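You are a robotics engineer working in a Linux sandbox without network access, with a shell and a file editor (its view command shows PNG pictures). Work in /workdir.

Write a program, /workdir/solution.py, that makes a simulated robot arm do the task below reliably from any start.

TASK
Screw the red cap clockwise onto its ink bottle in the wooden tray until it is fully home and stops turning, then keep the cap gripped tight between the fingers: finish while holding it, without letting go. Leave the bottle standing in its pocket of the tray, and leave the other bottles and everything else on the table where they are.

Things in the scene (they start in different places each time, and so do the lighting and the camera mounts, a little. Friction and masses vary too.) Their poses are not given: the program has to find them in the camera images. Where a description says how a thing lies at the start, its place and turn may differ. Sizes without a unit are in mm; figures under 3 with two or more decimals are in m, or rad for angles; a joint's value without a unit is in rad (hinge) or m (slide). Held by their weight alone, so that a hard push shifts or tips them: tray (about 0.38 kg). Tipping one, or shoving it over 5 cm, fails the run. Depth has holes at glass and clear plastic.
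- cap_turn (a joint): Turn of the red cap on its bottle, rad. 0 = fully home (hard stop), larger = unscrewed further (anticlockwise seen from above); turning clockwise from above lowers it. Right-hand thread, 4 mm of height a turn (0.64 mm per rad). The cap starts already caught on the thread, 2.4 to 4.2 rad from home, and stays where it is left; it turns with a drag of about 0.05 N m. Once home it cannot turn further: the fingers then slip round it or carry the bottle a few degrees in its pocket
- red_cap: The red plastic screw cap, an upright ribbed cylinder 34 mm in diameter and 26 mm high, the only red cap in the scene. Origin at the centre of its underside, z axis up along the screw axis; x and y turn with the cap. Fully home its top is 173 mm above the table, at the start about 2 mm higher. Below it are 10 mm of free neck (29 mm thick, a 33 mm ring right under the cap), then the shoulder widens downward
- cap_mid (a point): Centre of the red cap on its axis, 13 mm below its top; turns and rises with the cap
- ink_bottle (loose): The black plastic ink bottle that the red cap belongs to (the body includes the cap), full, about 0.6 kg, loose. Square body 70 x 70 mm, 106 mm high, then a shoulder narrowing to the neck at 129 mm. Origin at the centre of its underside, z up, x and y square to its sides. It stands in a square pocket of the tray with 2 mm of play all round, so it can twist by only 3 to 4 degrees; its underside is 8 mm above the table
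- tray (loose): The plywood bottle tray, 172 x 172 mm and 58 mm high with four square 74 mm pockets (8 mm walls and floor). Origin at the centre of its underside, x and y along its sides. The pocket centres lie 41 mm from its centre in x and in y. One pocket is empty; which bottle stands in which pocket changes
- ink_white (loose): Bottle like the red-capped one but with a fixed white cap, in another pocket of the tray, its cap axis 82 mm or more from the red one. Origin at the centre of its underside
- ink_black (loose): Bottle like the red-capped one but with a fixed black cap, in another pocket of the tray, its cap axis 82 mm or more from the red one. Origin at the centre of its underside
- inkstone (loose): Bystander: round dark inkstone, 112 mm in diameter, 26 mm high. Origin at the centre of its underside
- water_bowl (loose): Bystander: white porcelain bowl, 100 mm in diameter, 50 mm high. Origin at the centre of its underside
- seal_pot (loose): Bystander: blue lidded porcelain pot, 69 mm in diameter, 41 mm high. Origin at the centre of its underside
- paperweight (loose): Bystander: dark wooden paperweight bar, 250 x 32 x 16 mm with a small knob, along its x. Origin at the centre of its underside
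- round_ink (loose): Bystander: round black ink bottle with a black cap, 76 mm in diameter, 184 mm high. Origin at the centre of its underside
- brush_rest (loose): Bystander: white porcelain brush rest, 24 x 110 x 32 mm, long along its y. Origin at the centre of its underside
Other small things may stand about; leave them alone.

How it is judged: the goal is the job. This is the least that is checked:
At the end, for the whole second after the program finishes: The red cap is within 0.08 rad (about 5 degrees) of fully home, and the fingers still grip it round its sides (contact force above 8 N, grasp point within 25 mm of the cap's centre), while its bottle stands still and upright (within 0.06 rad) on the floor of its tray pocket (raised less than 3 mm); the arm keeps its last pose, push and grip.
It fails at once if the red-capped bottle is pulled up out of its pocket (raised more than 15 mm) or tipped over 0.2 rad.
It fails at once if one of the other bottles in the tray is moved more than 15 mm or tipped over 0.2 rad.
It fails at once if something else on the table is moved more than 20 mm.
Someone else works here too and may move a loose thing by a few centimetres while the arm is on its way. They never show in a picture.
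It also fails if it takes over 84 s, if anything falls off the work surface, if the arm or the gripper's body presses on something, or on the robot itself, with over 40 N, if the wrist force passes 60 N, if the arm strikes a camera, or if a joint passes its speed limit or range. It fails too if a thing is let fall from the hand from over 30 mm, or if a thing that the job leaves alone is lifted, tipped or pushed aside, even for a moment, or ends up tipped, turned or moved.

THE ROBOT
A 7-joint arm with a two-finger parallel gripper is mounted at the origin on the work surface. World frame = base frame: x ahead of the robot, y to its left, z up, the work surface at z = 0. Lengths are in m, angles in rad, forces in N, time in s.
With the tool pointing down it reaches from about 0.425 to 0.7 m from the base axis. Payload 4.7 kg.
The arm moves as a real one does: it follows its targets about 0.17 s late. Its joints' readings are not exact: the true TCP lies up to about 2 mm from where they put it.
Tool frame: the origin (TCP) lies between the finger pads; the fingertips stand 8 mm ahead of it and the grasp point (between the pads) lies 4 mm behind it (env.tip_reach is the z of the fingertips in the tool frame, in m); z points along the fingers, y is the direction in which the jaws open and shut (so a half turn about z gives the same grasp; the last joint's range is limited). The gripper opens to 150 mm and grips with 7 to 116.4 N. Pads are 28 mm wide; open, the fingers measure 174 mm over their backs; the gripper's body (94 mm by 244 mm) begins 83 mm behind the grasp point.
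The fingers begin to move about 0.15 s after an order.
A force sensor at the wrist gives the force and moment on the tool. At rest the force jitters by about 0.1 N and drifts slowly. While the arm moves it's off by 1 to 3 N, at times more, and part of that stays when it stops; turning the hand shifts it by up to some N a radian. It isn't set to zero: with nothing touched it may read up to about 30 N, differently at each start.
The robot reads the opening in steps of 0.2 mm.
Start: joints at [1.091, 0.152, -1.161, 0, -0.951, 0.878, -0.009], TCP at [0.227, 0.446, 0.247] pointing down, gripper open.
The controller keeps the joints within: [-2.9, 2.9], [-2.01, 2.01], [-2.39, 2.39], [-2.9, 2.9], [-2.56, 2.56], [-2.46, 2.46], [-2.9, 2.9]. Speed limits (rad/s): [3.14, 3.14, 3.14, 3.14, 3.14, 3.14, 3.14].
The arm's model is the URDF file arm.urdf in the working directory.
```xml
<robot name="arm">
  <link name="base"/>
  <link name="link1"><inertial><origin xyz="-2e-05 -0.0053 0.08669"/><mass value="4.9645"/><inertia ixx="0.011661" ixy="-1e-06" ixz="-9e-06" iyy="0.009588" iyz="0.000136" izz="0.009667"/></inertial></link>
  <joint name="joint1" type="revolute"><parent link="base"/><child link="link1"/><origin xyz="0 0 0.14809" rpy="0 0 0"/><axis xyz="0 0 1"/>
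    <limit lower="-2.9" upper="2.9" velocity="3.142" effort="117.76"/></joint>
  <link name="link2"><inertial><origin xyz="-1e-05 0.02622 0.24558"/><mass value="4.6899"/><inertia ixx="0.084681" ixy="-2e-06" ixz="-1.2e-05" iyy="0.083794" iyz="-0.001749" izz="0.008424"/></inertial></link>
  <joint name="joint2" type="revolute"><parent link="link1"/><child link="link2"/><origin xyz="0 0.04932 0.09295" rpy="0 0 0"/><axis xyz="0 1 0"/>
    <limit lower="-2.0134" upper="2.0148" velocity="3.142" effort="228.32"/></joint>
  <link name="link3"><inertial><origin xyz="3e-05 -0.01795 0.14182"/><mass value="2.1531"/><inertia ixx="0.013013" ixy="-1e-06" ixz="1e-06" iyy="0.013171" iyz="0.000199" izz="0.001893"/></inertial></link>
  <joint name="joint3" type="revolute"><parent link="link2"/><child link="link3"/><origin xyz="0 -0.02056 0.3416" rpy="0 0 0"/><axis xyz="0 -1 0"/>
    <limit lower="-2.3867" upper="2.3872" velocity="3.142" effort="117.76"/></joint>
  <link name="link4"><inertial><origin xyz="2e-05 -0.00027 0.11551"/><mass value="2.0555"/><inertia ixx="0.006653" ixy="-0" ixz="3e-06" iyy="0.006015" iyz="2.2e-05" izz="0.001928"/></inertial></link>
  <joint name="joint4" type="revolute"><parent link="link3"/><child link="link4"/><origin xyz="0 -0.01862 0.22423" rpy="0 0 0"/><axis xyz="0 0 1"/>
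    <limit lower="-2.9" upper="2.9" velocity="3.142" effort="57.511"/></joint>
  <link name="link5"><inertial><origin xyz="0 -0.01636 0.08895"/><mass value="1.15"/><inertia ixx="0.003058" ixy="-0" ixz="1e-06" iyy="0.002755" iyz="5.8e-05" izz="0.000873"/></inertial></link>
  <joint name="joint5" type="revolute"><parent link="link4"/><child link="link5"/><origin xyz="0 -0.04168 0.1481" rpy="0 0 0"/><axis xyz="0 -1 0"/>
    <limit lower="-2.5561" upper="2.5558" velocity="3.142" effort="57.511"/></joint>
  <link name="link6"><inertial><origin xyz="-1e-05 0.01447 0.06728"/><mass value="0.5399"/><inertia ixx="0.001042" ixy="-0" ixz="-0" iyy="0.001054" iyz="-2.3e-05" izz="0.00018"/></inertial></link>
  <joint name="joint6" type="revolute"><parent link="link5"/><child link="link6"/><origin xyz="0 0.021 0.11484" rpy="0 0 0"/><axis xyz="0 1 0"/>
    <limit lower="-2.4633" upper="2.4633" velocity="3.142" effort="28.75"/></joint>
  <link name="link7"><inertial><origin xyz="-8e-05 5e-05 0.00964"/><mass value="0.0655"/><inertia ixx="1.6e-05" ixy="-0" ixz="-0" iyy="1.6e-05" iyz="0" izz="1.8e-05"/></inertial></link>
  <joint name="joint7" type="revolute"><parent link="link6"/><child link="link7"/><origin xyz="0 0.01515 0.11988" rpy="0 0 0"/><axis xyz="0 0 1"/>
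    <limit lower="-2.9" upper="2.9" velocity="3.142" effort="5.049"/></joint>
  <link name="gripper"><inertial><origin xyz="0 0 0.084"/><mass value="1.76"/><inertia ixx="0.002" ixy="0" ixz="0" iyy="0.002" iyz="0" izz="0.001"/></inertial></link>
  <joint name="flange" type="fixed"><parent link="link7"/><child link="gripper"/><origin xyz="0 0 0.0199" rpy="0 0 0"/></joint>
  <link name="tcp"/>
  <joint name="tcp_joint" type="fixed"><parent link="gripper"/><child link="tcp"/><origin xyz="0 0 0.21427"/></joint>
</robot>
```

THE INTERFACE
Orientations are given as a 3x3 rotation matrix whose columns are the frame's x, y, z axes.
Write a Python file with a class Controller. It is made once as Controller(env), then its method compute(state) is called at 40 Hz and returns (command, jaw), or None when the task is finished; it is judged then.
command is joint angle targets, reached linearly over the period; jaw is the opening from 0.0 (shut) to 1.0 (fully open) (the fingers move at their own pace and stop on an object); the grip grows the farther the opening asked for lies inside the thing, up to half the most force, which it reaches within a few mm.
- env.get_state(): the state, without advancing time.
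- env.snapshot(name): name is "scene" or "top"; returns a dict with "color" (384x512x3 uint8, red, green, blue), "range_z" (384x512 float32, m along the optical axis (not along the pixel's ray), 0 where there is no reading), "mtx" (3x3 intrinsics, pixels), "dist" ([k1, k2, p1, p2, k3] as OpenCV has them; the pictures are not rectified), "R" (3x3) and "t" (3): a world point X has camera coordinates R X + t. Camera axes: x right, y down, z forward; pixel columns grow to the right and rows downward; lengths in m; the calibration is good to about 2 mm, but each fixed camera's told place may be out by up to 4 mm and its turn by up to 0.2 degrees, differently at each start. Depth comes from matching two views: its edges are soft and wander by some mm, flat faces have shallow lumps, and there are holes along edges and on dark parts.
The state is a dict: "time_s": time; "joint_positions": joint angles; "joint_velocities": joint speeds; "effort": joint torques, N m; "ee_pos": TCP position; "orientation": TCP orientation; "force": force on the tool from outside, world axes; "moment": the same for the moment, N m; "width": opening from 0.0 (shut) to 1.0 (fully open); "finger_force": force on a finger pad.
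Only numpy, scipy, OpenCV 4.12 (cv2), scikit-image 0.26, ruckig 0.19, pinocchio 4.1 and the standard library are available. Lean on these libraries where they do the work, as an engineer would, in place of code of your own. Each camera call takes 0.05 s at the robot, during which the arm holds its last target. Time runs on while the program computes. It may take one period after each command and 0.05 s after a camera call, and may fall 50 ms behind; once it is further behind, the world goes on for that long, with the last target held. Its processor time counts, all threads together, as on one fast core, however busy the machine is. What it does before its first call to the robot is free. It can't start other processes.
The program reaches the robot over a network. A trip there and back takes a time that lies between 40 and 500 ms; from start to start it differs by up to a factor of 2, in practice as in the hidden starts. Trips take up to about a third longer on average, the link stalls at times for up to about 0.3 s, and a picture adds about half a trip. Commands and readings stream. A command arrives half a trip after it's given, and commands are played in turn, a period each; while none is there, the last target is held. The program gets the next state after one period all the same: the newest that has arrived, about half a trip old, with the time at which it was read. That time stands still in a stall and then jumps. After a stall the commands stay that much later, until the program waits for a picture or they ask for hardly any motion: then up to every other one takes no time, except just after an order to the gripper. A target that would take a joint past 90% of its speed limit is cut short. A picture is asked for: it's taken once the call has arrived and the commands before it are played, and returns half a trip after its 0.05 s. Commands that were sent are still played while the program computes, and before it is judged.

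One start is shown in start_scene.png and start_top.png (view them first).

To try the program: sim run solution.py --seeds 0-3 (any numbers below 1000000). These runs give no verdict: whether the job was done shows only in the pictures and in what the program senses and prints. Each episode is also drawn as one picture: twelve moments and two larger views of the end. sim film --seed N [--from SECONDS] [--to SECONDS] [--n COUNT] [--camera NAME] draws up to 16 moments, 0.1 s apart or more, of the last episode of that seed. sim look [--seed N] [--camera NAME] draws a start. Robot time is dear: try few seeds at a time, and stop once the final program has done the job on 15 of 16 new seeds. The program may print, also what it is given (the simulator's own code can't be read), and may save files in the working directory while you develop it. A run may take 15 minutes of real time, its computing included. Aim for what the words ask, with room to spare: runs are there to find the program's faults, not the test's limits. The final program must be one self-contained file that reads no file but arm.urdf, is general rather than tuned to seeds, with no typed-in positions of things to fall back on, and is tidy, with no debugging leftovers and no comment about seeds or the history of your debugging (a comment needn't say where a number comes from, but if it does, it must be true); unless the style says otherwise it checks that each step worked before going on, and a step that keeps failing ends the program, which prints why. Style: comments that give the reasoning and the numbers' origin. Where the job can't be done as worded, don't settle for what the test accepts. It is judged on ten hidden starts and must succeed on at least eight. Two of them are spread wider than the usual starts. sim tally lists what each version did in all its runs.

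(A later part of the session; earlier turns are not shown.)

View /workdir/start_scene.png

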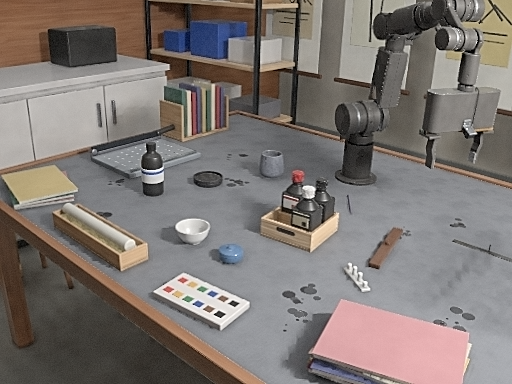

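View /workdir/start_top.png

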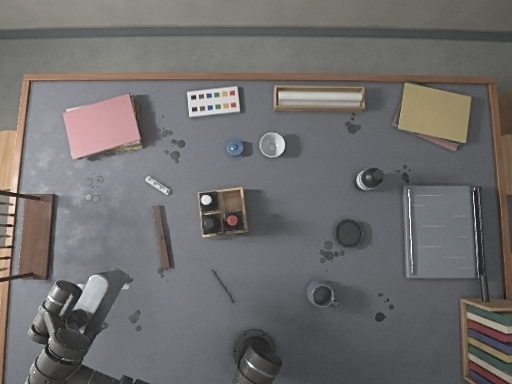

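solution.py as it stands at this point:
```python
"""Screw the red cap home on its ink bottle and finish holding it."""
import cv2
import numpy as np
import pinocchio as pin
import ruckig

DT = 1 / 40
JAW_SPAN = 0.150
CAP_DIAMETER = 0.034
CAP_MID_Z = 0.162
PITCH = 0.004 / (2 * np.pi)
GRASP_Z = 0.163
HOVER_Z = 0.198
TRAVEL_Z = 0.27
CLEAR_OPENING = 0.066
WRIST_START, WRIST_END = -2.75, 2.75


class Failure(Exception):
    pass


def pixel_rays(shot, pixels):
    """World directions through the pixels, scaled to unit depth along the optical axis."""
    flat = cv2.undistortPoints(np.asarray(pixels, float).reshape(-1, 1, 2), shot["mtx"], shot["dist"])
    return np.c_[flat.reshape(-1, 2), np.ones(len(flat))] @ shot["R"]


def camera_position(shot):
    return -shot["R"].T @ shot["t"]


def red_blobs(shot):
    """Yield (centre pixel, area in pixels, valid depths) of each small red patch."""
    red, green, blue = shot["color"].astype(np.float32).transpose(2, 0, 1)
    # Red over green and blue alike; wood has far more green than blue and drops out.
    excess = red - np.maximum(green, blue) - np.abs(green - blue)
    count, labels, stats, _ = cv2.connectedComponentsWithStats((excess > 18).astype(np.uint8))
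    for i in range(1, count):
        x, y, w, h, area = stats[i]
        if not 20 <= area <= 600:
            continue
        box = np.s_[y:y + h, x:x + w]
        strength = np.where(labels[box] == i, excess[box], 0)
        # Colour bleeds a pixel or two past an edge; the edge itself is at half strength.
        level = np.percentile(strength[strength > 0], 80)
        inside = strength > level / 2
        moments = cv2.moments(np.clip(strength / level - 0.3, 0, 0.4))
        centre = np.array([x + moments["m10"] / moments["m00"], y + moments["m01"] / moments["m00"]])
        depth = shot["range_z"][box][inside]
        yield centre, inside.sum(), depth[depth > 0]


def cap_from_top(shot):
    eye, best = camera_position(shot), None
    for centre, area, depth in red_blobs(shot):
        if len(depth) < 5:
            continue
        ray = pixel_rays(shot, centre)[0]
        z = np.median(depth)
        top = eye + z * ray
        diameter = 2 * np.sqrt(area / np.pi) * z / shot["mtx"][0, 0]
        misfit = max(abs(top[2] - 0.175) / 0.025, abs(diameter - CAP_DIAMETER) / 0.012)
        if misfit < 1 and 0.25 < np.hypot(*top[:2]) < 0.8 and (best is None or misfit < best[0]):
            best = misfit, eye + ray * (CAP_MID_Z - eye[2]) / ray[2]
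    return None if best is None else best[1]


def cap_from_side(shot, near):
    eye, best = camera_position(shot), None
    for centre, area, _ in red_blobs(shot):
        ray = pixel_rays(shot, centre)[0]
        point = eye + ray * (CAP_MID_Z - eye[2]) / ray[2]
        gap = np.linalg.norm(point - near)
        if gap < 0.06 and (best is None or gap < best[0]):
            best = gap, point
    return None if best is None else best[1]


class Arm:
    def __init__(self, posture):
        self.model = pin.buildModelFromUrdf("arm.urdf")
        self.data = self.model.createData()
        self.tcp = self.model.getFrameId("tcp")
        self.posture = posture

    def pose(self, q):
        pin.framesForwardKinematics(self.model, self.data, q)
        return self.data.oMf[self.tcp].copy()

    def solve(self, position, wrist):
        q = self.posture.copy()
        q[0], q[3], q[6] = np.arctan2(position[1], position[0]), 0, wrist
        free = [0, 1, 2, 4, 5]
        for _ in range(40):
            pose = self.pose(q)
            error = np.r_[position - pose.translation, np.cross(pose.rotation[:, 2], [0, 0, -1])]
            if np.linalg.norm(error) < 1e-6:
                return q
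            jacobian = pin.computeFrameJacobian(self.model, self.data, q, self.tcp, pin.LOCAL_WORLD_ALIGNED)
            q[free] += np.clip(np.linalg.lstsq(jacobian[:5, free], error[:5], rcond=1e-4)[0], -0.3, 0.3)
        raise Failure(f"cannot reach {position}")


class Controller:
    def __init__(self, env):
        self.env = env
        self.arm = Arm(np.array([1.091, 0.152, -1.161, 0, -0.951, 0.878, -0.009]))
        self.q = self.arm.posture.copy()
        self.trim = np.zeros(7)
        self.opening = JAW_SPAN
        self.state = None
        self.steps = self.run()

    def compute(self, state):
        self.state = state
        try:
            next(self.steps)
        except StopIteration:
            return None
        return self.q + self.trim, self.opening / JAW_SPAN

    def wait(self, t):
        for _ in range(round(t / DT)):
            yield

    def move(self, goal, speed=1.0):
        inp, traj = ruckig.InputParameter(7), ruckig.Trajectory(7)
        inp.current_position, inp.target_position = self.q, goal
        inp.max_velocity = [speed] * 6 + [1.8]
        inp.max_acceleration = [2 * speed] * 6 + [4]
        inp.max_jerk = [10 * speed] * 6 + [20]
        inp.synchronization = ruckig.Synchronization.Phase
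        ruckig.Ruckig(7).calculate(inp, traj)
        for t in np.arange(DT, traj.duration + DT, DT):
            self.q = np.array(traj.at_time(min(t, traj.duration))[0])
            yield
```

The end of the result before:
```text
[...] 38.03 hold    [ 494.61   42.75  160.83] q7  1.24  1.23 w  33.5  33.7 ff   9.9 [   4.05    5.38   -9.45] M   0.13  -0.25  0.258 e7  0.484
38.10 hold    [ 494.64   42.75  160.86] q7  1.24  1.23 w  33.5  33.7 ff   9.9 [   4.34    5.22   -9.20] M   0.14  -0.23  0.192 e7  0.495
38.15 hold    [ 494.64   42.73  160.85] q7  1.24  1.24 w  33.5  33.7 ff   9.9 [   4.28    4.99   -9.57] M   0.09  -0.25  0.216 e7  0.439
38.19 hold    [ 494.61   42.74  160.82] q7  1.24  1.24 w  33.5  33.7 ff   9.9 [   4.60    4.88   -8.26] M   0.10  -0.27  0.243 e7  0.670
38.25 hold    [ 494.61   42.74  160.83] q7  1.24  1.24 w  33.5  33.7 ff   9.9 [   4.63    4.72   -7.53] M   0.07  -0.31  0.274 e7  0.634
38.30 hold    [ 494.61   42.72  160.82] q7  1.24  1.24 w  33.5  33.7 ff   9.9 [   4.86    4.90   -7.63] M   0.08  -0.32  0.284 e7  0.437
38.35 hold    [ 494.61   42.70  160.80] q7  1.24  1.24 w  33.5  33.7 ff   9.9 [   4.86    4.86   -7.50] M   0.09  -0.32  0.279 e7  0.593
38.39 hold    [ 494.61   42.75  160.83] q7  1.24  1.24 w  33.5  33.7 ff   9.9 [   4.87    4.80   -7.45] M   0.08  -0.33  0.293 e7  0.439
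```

```bash
cd /workdir; cat > solution.py <<'E'
"""Screw the red cap home on its ink bottle and finish holding it.

1. Find the cap with the top camera. With the hand just above it, make sure with the
   scene camera that nobody has moved it.
2. Centre the hand on it by touch. The cameras may be out by about 10 mm, while the
   bottle has 2 mm of play and tilts under about 1.3 N at the cap.
3. Turn it with the last joint, gripping so lightly that the pads act as a slipping
   clutch: at the stop they slide round the cap instead of turning the tray.
4. Recognise the stop by a lasting step in the wrist torque, then grip tight.

The steps are generators that yield once per control period.
"""
import cv2
import numpy as np
import pinocchio as pin
import ruckig

# From the task description.
DT = 1 / 40
JAW_SPAN = 0.150
CAP_DIAMETER = 0.034
CAP_TOP_Z = 0.175                # 173 mm when home, about 2 mm more at the start
CAP_MID_Z = CAP_TOP_Z - 0.013
LEAD = 0.004 / (2 * np.pi)       # descent of the cap per radian
DRAG = 0.05                      # N m
DEADLINE = 81.0                  # 84 s less time for the last commands to be played

# TCP heights; the fingertips are 8 mm lower.
TRAVEL_Z = 0.25                  # tips 58 mm above the tallest listed thing (184 mm)
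HOVER_Z = 0.195                  # tips 12 mm above the cap
GRASP_Z = 0.163                  # tips 6 mm above the ring under the cap

# The pads clear the cap by 16 mm; the fingers' corners (12 mm thick, 28 mm wide) sweep a
# 47 mm radius and clear the next caps, which begin 65 mm from the axis, by 18 mm.
CLEAR_OPENING = 0.066

# Last joint, limited to 2.9 rad. With the tool down, positive is clockwise from above.
# One stroke of 5.5 rad covers the 2.4 to 4.2 rad needed.
WRIST_START, WRIST_END = -2.75, 2.75

# Readings show the effect of a command about 0.5 to 0.7 s later (measured), so whatever
# ends on a contact goes slowly.
DESCENT_SPEED = 0.010            # m/s
TOUCH_SPEED = 0.008              # m/s of opening, half of that for each finger
TURN_SPEED = 0.35                # rad/s
BUMP_FORCE = 6.0                 # N, twice the sensor's usual error in motion
PAD_CONTACT = 0.05               # N; a free pad reads 0, a first touch about 0.2 (measured)

# Measured: the grip grows by 27 N per mm asked for inside the cap, and at 10 N the pads
# slip at about 0.3 N m, six times the drag.
GRIP_STIFFNESS = 27e3            # N/m
TURN_GRIPS = (10.0, 15.0, 15.0)  # N, one for each stroke allowed
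HOLD_GRIP = 35.0                 # N
STOP_STEP = 0.10                 # N m above the drag; the reading jitters by about 0.01

MOVED = 0.006                    # m; well under the pads' clearance
APPROACHES = 4


class Failure(Exception):
    """A step that did not work, with the reason."""


# ---------------------------------------------------------------------------- vision

def camera_position(shot):
    return -shot["R"].T @ shot["t"]


def pixel_ray(shot, pixel):
    """World direction through a pixel, scaled to unit depth along the optical axis."""
    flat = cv2.undistortPoints(pixel.reshape(1, 1, 2), shot["mtx"], shot["dist"])
    return np.append(flat, 1.0) @ shot["R"]


def at_cap_height(shot, pixel):
    """Where a pixel's ray meets the cap's known height: more exact than the depth image."""
    eye, ray = camera_position(shot), pixel_ray(shot, pixel)
    return (eye + ray * (CAP_MID_Z - eye[2]) / ray[2])[:2]


def red_patches(shot):
    """Yield (centre pixel, area in pixels, valid depths) of each small red patch."""
    red, green, blue = shot["color"].astype(np.float32).transpose(2, 0, 1)
    # Red over green and blue alike; wood has far more green than blue and drops out.
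    excess = red - np.maximum(green, blue) - np.abs(green - blue)
    # In the pictures the cap has an excess of about 70 and covers about 100 pixels.
    count, labels, stats, _ = cv2.connectedComponentsWithStats((excess > 18).astype(np.uint8))
    for i in range(1, count):
        x, y, w, h, area = stats[i]
        if not 20 <= area <= 600:
            continue
        box = np.s_[y:y + h, x:x + w]
        strength = np.where(labels[box] == i, excess[box], 0)
        strength /= np.percentile(strength[strength > 0], 80)
        # Colour bleeds a pixel or two past an edge; the edge itself is at half strength.
        # A soft threshold round that level gives the centre to a fraction of a pixel.
        inside = strength > 0.5
        moments = cv2.moments(np.clip(strength - 0.3, 0, 0.4))
        centre = np.array([x + moments["m10"] / moments["m00"], y + moments["m01"] / moments["m00"]])
        depth = shot["range_z"][box][inside]
        yield centre, inside.sum(), depth[depth > 0]


def cap_from_top(shot):
    """xy of the red patch within reach that has the cap's height and size, or None."""
    best, least_misfit = None, 1.0
    for centre, area, depths in red_patches(shot):
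        if len(depths) < 5:
            continue
        depth = np.median(depths)
        top = camera_position(shot) + depth * pixel_ray(shot, centre)
        diameter = 2 * np.sqrt(area / np.pi) * depth / shot["mtx"][0, 0]
        misfit = max(abs(top[2] - CAP_TOP_Z) / 0.03, abs(diameter - CAP_DIAMETER) / 0.014)
        if misfit < least_misfit and 0.25 < np.hypot(top[0], top[1]) < 0.8:
            best, least_misfit = at_cap_height(shot, centre), misfit
    return best


def cap_from_side(shot, near):
    """Apparent xy of the cap in the scene camera, or None if it is not seen near `near`.

    Another cap may hide part of it, which shifts this by up to 20 mm (measured), so it
    is only good for comparing two pictures.
    """
    points = [at_cap_height(shot, centre) for centre, _, _ in red_patches(shot)]
    points = [p for p in points if np.linalg.norm(p - near) < 0.06]
    return min(points, key=lambda p: np.linalg.norm(p - near), default=None)


def same_sighting(a, b):
    if a is None or b is None:
        return a is None and b is None
    return np.linalg.norm(a - b) < MOVED


# ------------------------------------------------------------------------ kinematics

class Arm:
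    """Kinematics for a tool that points straight down."""

    def __init__(self, posture):
        self.model = pin.buildModelFromUrdf("arm.urdf")
        self.data = self.model.createData()
        self.tcp = self.model.getFrameId("tcp")
        self.posture = posture

    def pose(self, q):
        pin.framesForwardKinematics(self.model, self.data, q)
        return self.data.oMf[self.tcp].copy()

    def solve(self, xy, z, wrist):
        """Joint angles near the start posture, with the last joint at `wrist`."""
        q = self.posture.copy()
        # With joint 4 at zero the arm stays in a vertical plane.
        q[0], q[3], q[6] = np.arctan2(xy[1], xy[0]), 0.0, wrist
        free = [0, 1, 2, 4, 5]
        for _ in range(40):
            pose = self.pose(q)
            tilt = np.cross(pose.rotation[:, 2], [0, 0, -1])[:2]
            error = np.r_[np.r_[xy, z] - pose.translation, tilt]
            if np.linalg.norm(error) < 1e-6:
                return q
            jacobian = pin.computeFrameJacobian(self.model, self.data, q, self.tcp, pin.LOCAL_WORLD_ALIGNED)
            q[free] += np.clip(np.linalg.lstsq(jacobian[:5, free], error, rcond=1e-4)[0], -0.3, 0.3)
        raise Failure(f"the cap at {np.round(xy, 3)} is out of reach")

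    def wrist_across(self, xy, direction):
        """Angle of the last joint that sets the jaws square to a horizontal direction."""
        jaws = self.pose(self.solve(xy, HOVER_Z, WRIST_START)).rotation[:, 1]
        turn = np.arctan2(jaws[1], jaws[0]) - np.arctan2(direction[1], direction[0]) - np.pi / 2
        return WRIST_START + turn % np.pi


# ------------------------------------------------------------------------ controller

class Controller:
    def __init__(self, env):
        self.env = env
        self.state = env.get_state()
        self.start_q = np.array(self.state["joint_positions"])
        self.arm = Arm(self.start_q)
        self.q = self.start_q.copy()     # joint targets
        self.opening = CLEAR_OPENING     # opening asked for, m
        self.steps = self.run()

    def compute(self, state):
        self.state = state
        try:
            if state["time_s"] > DEADLINE:
                raise Failure("out of time")
            next(self.steps)
        except StopIteration:
            return None
        except Failure as reason:
            print(f"FAILED at {state['time_s']:.1f} s: {reason}")
            return None
        return self.q.copy(), self.opening / JAW_SPAN

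    def report(self, text):
        print(f"{self.state['time_s']:5.1f} s  {text}")

    # -- the job

    def run(self):
        xy = yield from self.reach_cap()
        z = GRASP_Z
        for force in TURN_GRIPS:
            yield from self.move_tool(xy, z, WRIST_START)
            yield from self.grip(force)
            z, running_torque = yield from self.turn(xy, z)
            if running_torque is not None:
                yield from self.grip(HOLD_GRIP)
                # Only an anticlockwise torque could have taken the cap off its stop again.
                # With no torque at all the reading is one drag below the running torque.
                torque = (yield from self.average("moment"))[2] - running_torque + DRAG
                if torque > 0:
                    self.report(f"done: cap home, held with {self.state['finger_force']:.0f} N "
                                f"and {torque:.2f} N m against its stop")
                    return
            self.report("cap not confirmed home; taking a new grip")
            yield from self.release()
        raise Failure("the cap did not come to its stop")

    def reach_cap(self):
        """Bring the open fingers round the cap; return its xy as found by touch."""
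        for _ in range(APPROACHES):
            # Side picture first: a move between the two pictures is then noticed later.
            side = self.env.snapshot("scene")
            xy = cap_from_top(self.env.snapshot("top"))
            if xy is None:
                self.report("no red cap in view; swinging the arm farther aside")
                yield from self.move(self.q + [0.25, 0, 0, 0, 0, 0, 0])
                yield from self.settle()
                continue
            self.report(f"cap seen at {np.round(xy, 4)}")

            # The hand hides the cap from the top camera, but the scene camera can look
            # between the fingers.
            wrist = self.arm.wrist_across(xy, camera_position(side)[:2] - xy)
            yield from self.move(self.arm.solve(xy, TRAVEL_Z, wrist))
            yield from self.move_tool(xy, HOVER_Z, wrist)
            if not same_sighting(cap_from_side(side, xy), cap_from_side(self.env.snapshot("scene"), xy)):
                self.report("the cap has been moved; looking again")
            elif not (yield from self.descend(xy, wrist)):
                self.report("bumped into something on the way down; looking again")
            elif (centre := (yield from self.centre_by_touch(xy))) is None:
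                self.report("no cap between the fingers; looking again")
            else:
                self.report(f"cap felt {np.round(1e3 * (centre - xy), 1)} mm from where it was seen")
                return centre
            yield from self.move(self.arm.solve(self.arm.pose(self.q).translation[:2], TRAVEL_Z, self.q[6]), 0.5)
            yield from self.move(self.start_q)
            yield from self.settle()
        raise Failure(f"could not get the fingers round the cap in {APPROACHES} tries")

    def descend(self, xy, wrist):
        """Lower the fingers on either side of the cap; False if they meet anything."""
        rest = yield from self.average("force")
        # The steps at the end cover the time the arm and its readings trail behind.
        heights = np.r_[np.arange(HOVER_Z, GRASP_Z, -DESCENT_SPEED * DT), [GRASP_Z] * round(0.8 / DT)]
        for z in heights:
            self.q = self.arm.solve(xy, z, wrist)
            yield
            if np.linalg.norm(self.state["force"] - rest) > BUMP_FORCE:
                self.q = self.arm.solve(xy, self.state["ee_pos"][2] + 0.002, wrist)
                return False
        return True

    def centre_by_touch(self, xy):
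        """Feel for the cap along two square directions; its xy, or None."""
        for _ in range(2):
            before = xy
            for wrist in (WRIST_START + np.pi / 2, WRIST_START):
                yield from self.move_tool(xy, GRASP_Z, wrist)
                xy = yield from self.touch(xy)
                if xy is None:
                    return None
            # Farther off than a pad's half width (14 mm) the first touch is made with
            # the pad's edge and misleads; near that, feel again.
            if np.linalg.norm(xy - before) < 0.012:
                return xy
        return None

    def touch(self, xy):
        """Close until a pad touches the cap, reopen, and return xy corrected along the jaws."""
        free, touching = [self.state], []
        shut = CAP_DIAMETER - 0.0005     # a light grip at most, should both pads touch
        for _ in range(round(((CLEAR_OPENING - shut) / TOUCH_SPEED + 1.5) / DT)):
            self.opening = max(self.opening - TOUCH_SPEED * DT, shut)
            yield
            if self.state["finger_force"] > PAD_CONTACT:
                touching.append(self.state)
            elif not touching:
                free.append(self.state)
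            if len(touching) == 8:
                break
        yield from self.release()
        if len(touching) < 8:
            return None
        # The cap pushes the hand towards the side of the pad that touches it.
        jaws = touching[0]["orientation"][:2, 1]
        push = np.mean([s["force"] for s in touching], axis=0) - np.mean([s["force"] for s in free[-12:]], axis=0)
        side = np.sign(push[:2] @ jaws)
        # The hand gives way by up to 2 mm in its joints' backlash (measured), so each
        # opening is paired with the TCP position read at the same moment.
        along = np.median([s["ee_pos"][:2] @ jaws + side * (s["width"] * JAW_SPAN - CAP_DIAMETER) / 2
                           for s in touching[:5]])
        return xy + (along - xy @ jaws) * jaws

    def turn(self, xy, z):
        """Turn clockwise, following the thread down, until the stop or the stroke's end.

        Return the new height and, if the stop was met, the torque reading just before it.
        The sensor's zero wanders by up to 0.08 N m a radian as the hand turns (measured),
        so the last 0.12 rad are compared with the stretch just before them. A step that
        lasts for those 0.12 rad outlasts the bottle's twist in its pocket.
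        """
        wrist = self.q[6]
        # Before any turning, what the reading should be with only the drag acting.
        running = (yield from self.average("moment"))[2] + DRAG
        angles, torques = [], []
        while wrist < WRIST_END:
            wrist += TURN_SPEED * DT
            z -= LEAD * TURN_SPEED * DT
            self.q = self.arm.solve(xy, z, wrist)
            yield
            if self.state["finger_force"] < TURN_GRIPS[0] / 3:
                raise Failure("lost the grip on the cap while turning")
            angles.append(self.state["joint_positions"][6])
            torques.append(self.state["moment"][2])
            ago, torque = angles[-1] - np.array(angles), np.array(torques)
            if ago[0] > 0.5:
                running = np.median(torque[(ago > 0.2) & (ago < 0.55)])
            # The lower quartile, because slipping pads chatter.
            step = np.percentile(torque[ago < 0.12], 25) - running
            if ago[0] > 0.12 and step > STOP_STEP:
                self.report(f"stop met: torque up by {step:.2f} N m after {ago[0]:.2f} rad")
                yield from self.settle()
                return z, running
        yield from self.settle()
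        return z, None

    # -- gripper

    def grip(self, force):
        """Close on the cap with about this force, and check that it is the cap."""
        goal = CAP_DIAMETER - force / GRIP_STIFFNESS
        for _ in range(4):
            while self.opening > goal:
                # Fast while far from the cap, at touching speed over the last 8 mm.
                speed = TOUCH_SPEED if self.opening < CAP_DIAMETER + 0.008 else 5 * TOUCH_SPEED
                self.opening = max(self.opening - speed * DT, goal)
                yield
            self.opening = goal
            yield from self.wait(1.0)
            shortfall = force - (yield from self.average("finger_force"))
            if abs(self.state["width"] * JAW_SPAN - CAP_DIAMETER) > 0.003:
                raise Failure("what is between the fingers is not the cap")
            if abs(shortfall) < 0.2 * force:
                return
            goal -= shortfall / GRIP_STIFFNESS
        raise Failure(f"could not grip the cap with {force:.0f} N")

    def release(self):
        self.opening = CLEAR_OPENING
        for _ in range(round(3.0 / DT)):
            yield
            if self.state["width"] * JAW_SPAN > CLEAR_OPENING - 0.002:
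                return
        raise Failure("the fingers do not open")

    # -- motion

    def wait(self, seconds):
        for _ in range(round(seconds / DT)):
            yield

    def average(self, key, count=10):
        readings = []
        for _ in range(count):
            yield
            readings.append(self.state[key])
        return np.mean(readings, axis=0)

    def move(self, goal, speed=1.0):
        """Straight, jerk-limited move in joint space; `speed` in rad/s for joints 1 to 6."""
        request, trajectory = ruckig.InputParameter(7), ruckig.Trajectory(7)
        request.current_position, request.target_position = self.q, goal
        limits = np.array([speed] * 6 + [1.8])
        request.max_velocity, request.max_acceleration, request.max_jerk = limits, 2 * limits, 10 * limits
        request.synchronization = ruckig.Synchronization.Phase
        ruckig.Ruckig(7).calculate(request, trajectory)
        for t in np.arange(DT, trajectory.duration + DT, DT):
            self.q = np.array(trajectory.at_time(min(t, trajectory.duration))[0])
            yield

    def move_tool(self, xy, z, wrist):
        """A short, slow move near the cap, ending at rest."""
        yield from self.move(self.arm.solve(xy, z, wrist), 0.2)
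        yield from self.settle()

    def settle(self):
        """Wait for the arm to arrive. Joint friction holds small moves up for a second or two."""
        goal = self.arm.pose(self.q).translation
        arrived = 0
        for _ in range(round(3.0 / DT)):
            yield
            miss = np.linalg.norm(self.state["ee_pos"] - goal)
            turned = abs(self.state["joint_positions"][6] - self.q[6]) < 0.01
            arrived = arrived + 1 if miss < 0.001 and turned else 0
            if arrived == 8:
                return
        # Backlash may leave it up to 2 mm off for good; twice that means it is blocked.
        if miss > 0.004:
            raise Failure(f"the arm stopped {1e3 * miss:.0f} mm short of its target")
E
cat > dev/wrap.py <<'E'

Base=Controller
_cs=cap_from_side
def cap_from_side(shot,near):
    r=_cs(shot,near); print('   side',r); return r
class Controller(Base):
    def __init__(s,env):
        s.log=[]; s.shots=[]; s.ph=''
        class E:
            get_state=env.get_state
            def snapshot(_,n):
                x=env.snapshot(n); s.shots.append((n,x)); return x
        e=E(); e.get_state=env.get_state
        Base.__init__(s,e)
    def run(s):
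        yield from Base.run(s)
        yield from s.wait(1.2)
        s.env.snapshot('scene')
        s.ph='post'
        yield from s.release()
        yield from s.move(s.arm.solve(s.arm.pose(s.q).translation[:2],TRAVEL_Z,s.q[6]),.4)
        yield from s.move(s.start_q); yield from s.settle()
        print('after',cap_from_top(s.env.snapshot('top')))
    def compute(s,st):
        r=Base.compute(s,st)
        g=s.steps; n=''
        while g is not None and hasattr(g,'gi_yieldfrom'):
            if g.__name__ in('turn','grip','touch','descend','settle','move') and not n: n=g.__name__
            g=g.gi_yieldfrom
        s.log.append(dict(st,ph=s.ph or n,q=s.q.copy(),op=s.opening))
        if r is None:
            import pickle; k=int(abs(s.shots[1][1]['t'][0])*1e7)%100000; print('log',k)
            pickle.dump(s.log,open('/workdir/dev/log_%d.pkl'%k,'wb')); pickle.dump(s.shots,open('/workdir/dev/shots_%d.pkl'%k,'wb'))
        return r
E
python - <<'E'
import pickle,numpy as np
from solution import *
L=pickle.load(open('dev/log_exp1.pkl','rb')); print(max(abs(l['finger_force']) for l in L if l['time_s']<13))
A=Arm(L[0]['joint_positions']); xy=np.array([.5,.2]); d=np.array([.8,.6]); w=A.wrist_across(xy,d); print(w,A.pose(A.solve(xy,.2,w)).rotation[:2,1]@d)
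E
cat solution.py dev/wrap.py > dev/w.py; sim run dev/w.py --seeds 1-4
```

```text
0.0
-0.2715553913626274 -1.0148943907495322e-11
seed 1: ran (46.29 s, 0.19 s of it while the program computed)
  peaks (forces smoothed over 0.04 s; joint_speed as a share of its limit): {'wrist_N': 5.84, 'joint_speed': 0.57}
  printed:
      0.0 s  cap seen at [0.396  0.2283]
       side [0.41175236 0.22808307]
       side [0.41277013 0.22847432]
     20.9 s  cap felt [ 3.1 -6.8] mm from where it was seen
     35.5 s  stop met: torque up by 0.11 N m after 2.92 rad
     38.5 s  done: cap home, held with 30 N and 0.32 N m against its stop
    after [0.39613619 0.22813772]
    log 24482
seed 2: ran (50.31 s, 0.26 s of it while the program computed)
  peaks (forces smoothed over 0.04 s; joint_speed as a share of its limit): {'wrist_N': 6.02, 'joint_speed': 0.57}
  printed:
      0.0 s  cap seen at [ 0.4908 -0.1598]
       side [ 0.49741784 -0.14234861]
       side [ 0.49777085 -0.1419754 ]
     22.2 s  cap felt [-4.  -0.2] mm from where it was seen
     39.1 s  stop met: torque up by 0.10 N m after 3.79 rad
     41.6 s  done: cap home, held with 30 N and 0.29 N m against its stop
    after [ 0.49101567 -0.15938802]
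    log 28070
seed 3: ran (50.26 s, 0.05 s of it while the program computed)
  peaks (forces smoothed over 0.04 s; joint_speed as a share of its limit): {'wrist_N': 7.64, 'joint_speed': 0.57}
  printed:
      0.0 s  cap seen at [ 0.4412 -0.1224]
       side [ 0.4417043  -0.11817702]
       side [ 0.44236089 -0.11742161]
     22.0 s  cap felt [0.6 1.9] mm from where it was seen
     38.0 s  stop met: torque up by 0.12 N m after 3.73 rad
     42.6 s  done: cap home, held with 30 N and 0.28 N m against its stop
    after [ 0.44133227 -0.12227333]
    log 19277
seed 4: ran (50.22 s, 0.33 s of it while the program computed)
  peaks (forces smoothed over 0.04 s; joint_speed as a share of its limit): {'wrist_N': 7.39, 'joint_speed': 0.61}
  printed:
      0.0 s  cap seen at [0.6533 0.1482]
       side [0.64902724 0.14580893]
       side [0.64880368 0.14584034]
     22.2 s  cap felt [2.5 0.6] mm from where it was seen
     39.8 s  stop met: torque up by 0.15 N m after 4.25 rad
     42.3 s  done: cap home, held with 30 N and 0.24 N m against its stop
    after [0.65325133 0.14848011]
    log 5187
seed 1 drawn, picture: /workdir/pics/film_10_1.png
seed 2 drawn, picture: /workdir/pics/film_10_2.png
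seed 3 drawn, picture: /workdir/pics/film_10_3.png
seed 4 drawn, picture: /workdir/pics/film_10_4.png
4 run
```

```bash
cd /workdir; cat > dev/plot.py <<'E'
import pickle,sys,cv2,numpy as np
sys.path.insert(0,'.')
from solution import *
rows=[]
for k in sys.argv[1:]:
    L=pickle.load(open(f'dev/log_{k}.pkl','rb')); S=pickle.load(open(f'dev/shots_{k}.pkl','rb'))
    i0=[i for i,l in enumerate(L) if l['ph']=='turn'][0]; T=[l for l in L[i0:] if l['ph']!='post']
    im=np.full((300,800,3),255,np.uint8); m0=np.mean([l['moment'][2] for l in T[:10]]); f0=T[0]['force']
    for v in(0,.1,.2,.3,.4): cv2.line(im,(0,int(230-v*500)),(800,int(230-v*500)),(200,200,200))
    x=np.arange(len(T))*800/len(T)
    for y,c in(([np.linalg.norm((l['force']-f0)[:2])/50 for l in T],(0,170,0)),([(l['force']-f0)[2]/50 for l in T],(255,0,0)),([l['moment'][2]-m0 for l in T],(0,0,255))):
        cv2.polylines(im,[np.c_[x,230-np.array(y)*500].astype(np.int32)],False,c)
    tops=[s for n,s in S if n=='top']; a,b=tops[-2],tops[-1]; xy=cap_from_top(a)
    u,v=cv2.projectPoints(np.r_[xy,.1][None],cv2.Rodrigues(a['R'])[0],a['t'],a['mtx'],a['dist'])[0].ravel().astype(int)
    cr=lambda s:cv2.resize(s['color'][v-50:v+50,u-50:u+50,::-1],None,fx=3,fy=3,interpolation=cv2.INTER_CUBIC)
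    rows.append(np.hstack([im,cr(a),np.clip(128+2*(cr(b).astype(int)-cr(a)),0,255).astype(np.uint8)]))
    print(k,'dz',(T[-1]['ee_pos']-T[0]['ee_pos'])*1e3,'ff',T[20]['finger_force'],'slip end',T[-1]['joint_positions'][6]+2.75)
cv2.imwrite('dev/v.png',np.vstack(rows))
E
python dev/plot.py 24482 28070 19277 5187
```

View /workdir/dev/v.png

```text
24482 dz [ 0.17522675  0.0177155  -1.43275901] ff 9.520541578531265 slip end 3.0717459990388916
28070 dz [-0.01274752  0.15996479 -2.23958809] ff 9.55372229218483 slip end 4.007989061277591
19277 dz [-0.10300764  0.69066096 -1.71609862] ff 9.561066180467606 slip end 3.858528289534874
5187 dz [ 0.10866276 -0.1032349  -2.00464691] ff 9.555077254772186 slip end 4.445017110456936
```

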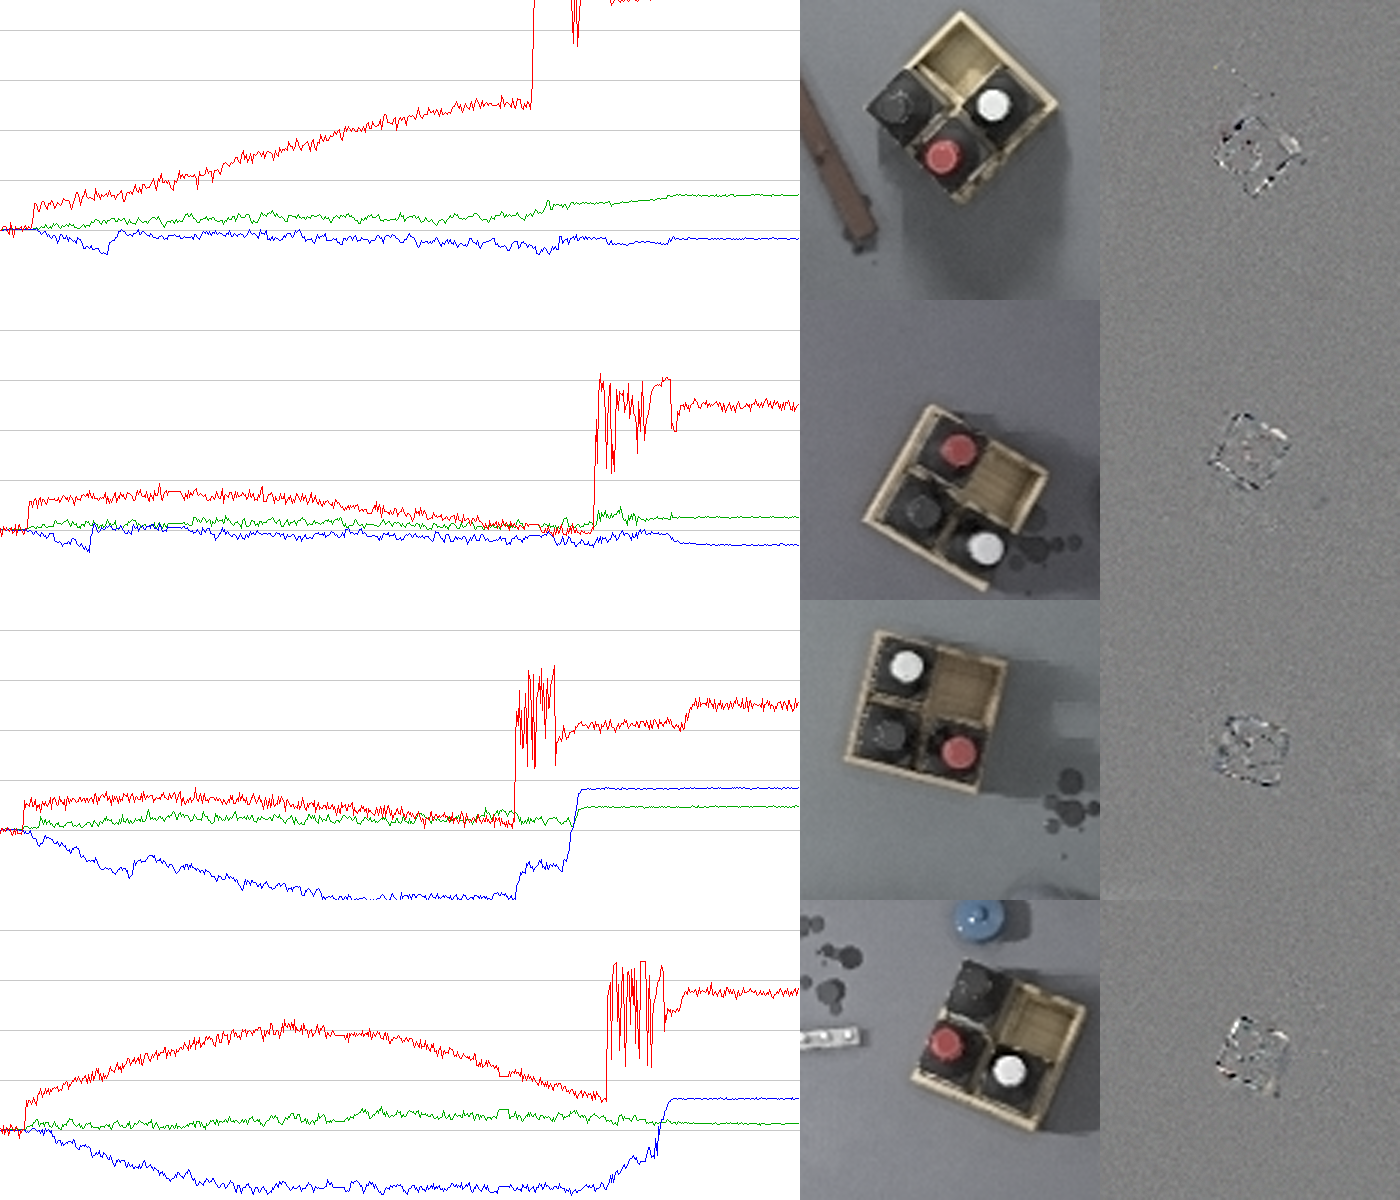

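```bash
cd /workdir; python - <<'E'
import pickle,numpy as np
from solution import *
for k in (24482,28070,19277,5187):
    L=pickle.load(open(f'dev/log_{k}.pkl','rb')); T=[l for l in L if l['ph']=='turn']
    a=np.array([l['joint_positions'][6] for l in T]); m=np.array([l['moment'][2] for l in T]); z=np.array([l['ee_pos'][2] for l in T])
    print(k,'lift mm',np.round(1e3*(z-z[0]+LEAD*(a-a[0]))[::30],2), 'z0',z[0])
    ok=a>a[0]+.03; a=a[ok]; m=m[ok]; S=[]
    for i in range(len(a)):
        ago=a[i]-a[:i+1]; t=m[:i+1]
        if ago[0]>.55:
            b=(ago>.25)&(ago<.85); S.append(np.median(t[ago<.2])-np.polyval(np.polyfit(ago[b],t[b],1),.1))
    S=np.array(S); j=np.argmax(S>.1); print('  before',S[:j-15].min(),S[:j-15].max(),'peak',S.max())
    ph=[(l['ph'],round(l['time_s'],1)) for i,l in enumerate(L) if i==0 or l['ph']!=L[i-1]['ph']]; print(ph)
    D=[l for l in L if l['ph']=='descend']; f0=np.mean([l['force'] for l in D[:10]],0); print('  descent max',max(np.linalg.norm(l['force']-f0) for l in D))
E
```

```text
24482 lift mm [0.   0.03 0.08 0.06 0.09 0.07 0.04 0.07 0.07 0.1  0.08 0.08 0.13 0.37] z0 0.16299109978048223
  before -0.011246133336446085 0.014482648465507855 peak 0.2803619990878049
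[('move', 0.0), ('settle', 3.4), ('descend', 3.8), ('move', 8.4), ('settle', 9.8), ('touch', 10.3), ('move', 14.9), ('settle', 16.5), ('touch', 17.5), ('move', 20.9), ('settle', 21.5), ('grip', 22.3), ('turn', 26.5), ('grip', 36.8), ('', 38.2), ('post', 39.7)]
  descent max 1.040757740342122
28070 lift mm [ 0.   -0.02  0.05  0.04  0.04  0.04  0.01  0.03  0.06  0.05  0.05  0.06
  0.06  0.05  0.05  0.07  0.25] z0 0.1630002120073873
  before -0.014361551184595853 0.007698447029091296 peak 0.28106848493291803
[('move', 0.0), ('settle', 4.2), ('descend', 4.6), ('move', 9.3), ('settle', 9.9), ('touch', 10.4), ('move', 14.9), ('settle', 16.5), ('touch', 17.3), ('move', 22.2), ('settle', 22.6), ('grip', 23.2), ('turn', 27.4), ('grip', 40.0), ('', 41.3), ('post', 42.8)]
  descent max 1.0481362821333104
19277 lift mm [ 0.   -0.01  0.07  0.1   0.1   0.11  0.17  0.17  0.2   0.24  0.31  0.45
  0.63  0.83  1.    1.35  1.38  0.74  0.73  0.76] z0 0.16295463748189998
  before -0.007947415407173655 0.005585796231703577 peak 0.24965637937788443
[('move', 0.0), ('settle', 4.0), ('descend', 4.4), ('move', 9.0), ('settle', 9.7), ('touch', 10.2), ('move', 15.2), ('settle', 16.8), ('touch', 17.3), ('move', 22.0), ('settle', 22.3), ('grip', 22.6), ('turn', 26.7), ('grip', 41.0), ('', 42.4), ('post', 43.8)]
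  descent max 0.9087387559647425
5187 lift mm [0.   0.01 0.09 0.07 0.12 0.2  0.25 0.35 0.49 0.67 0.87 1.03 1.15 1.33
 1.48 1.68 1.85 2.07 2.33] z0 0.16296411563658209
  before -0.02220226372770795 0.006987492117245031 peak 0.25377602997519577
[('move', 0.0), ('settle', 3.6), ('descend', 4.0), ('move', 8.7), ('settle', 9.8), ('touch', 10.2), ('move', 14.8), ('settle', 16.4), ('touch', 17.3), ('move', 22.2), ('settle', 22.5), ('grip', 22.7), ('turn', 26.9), ('grip', 40.7), ('', 42.1), ('post', 43.5)]
  descent max 0.8281665785262529
```

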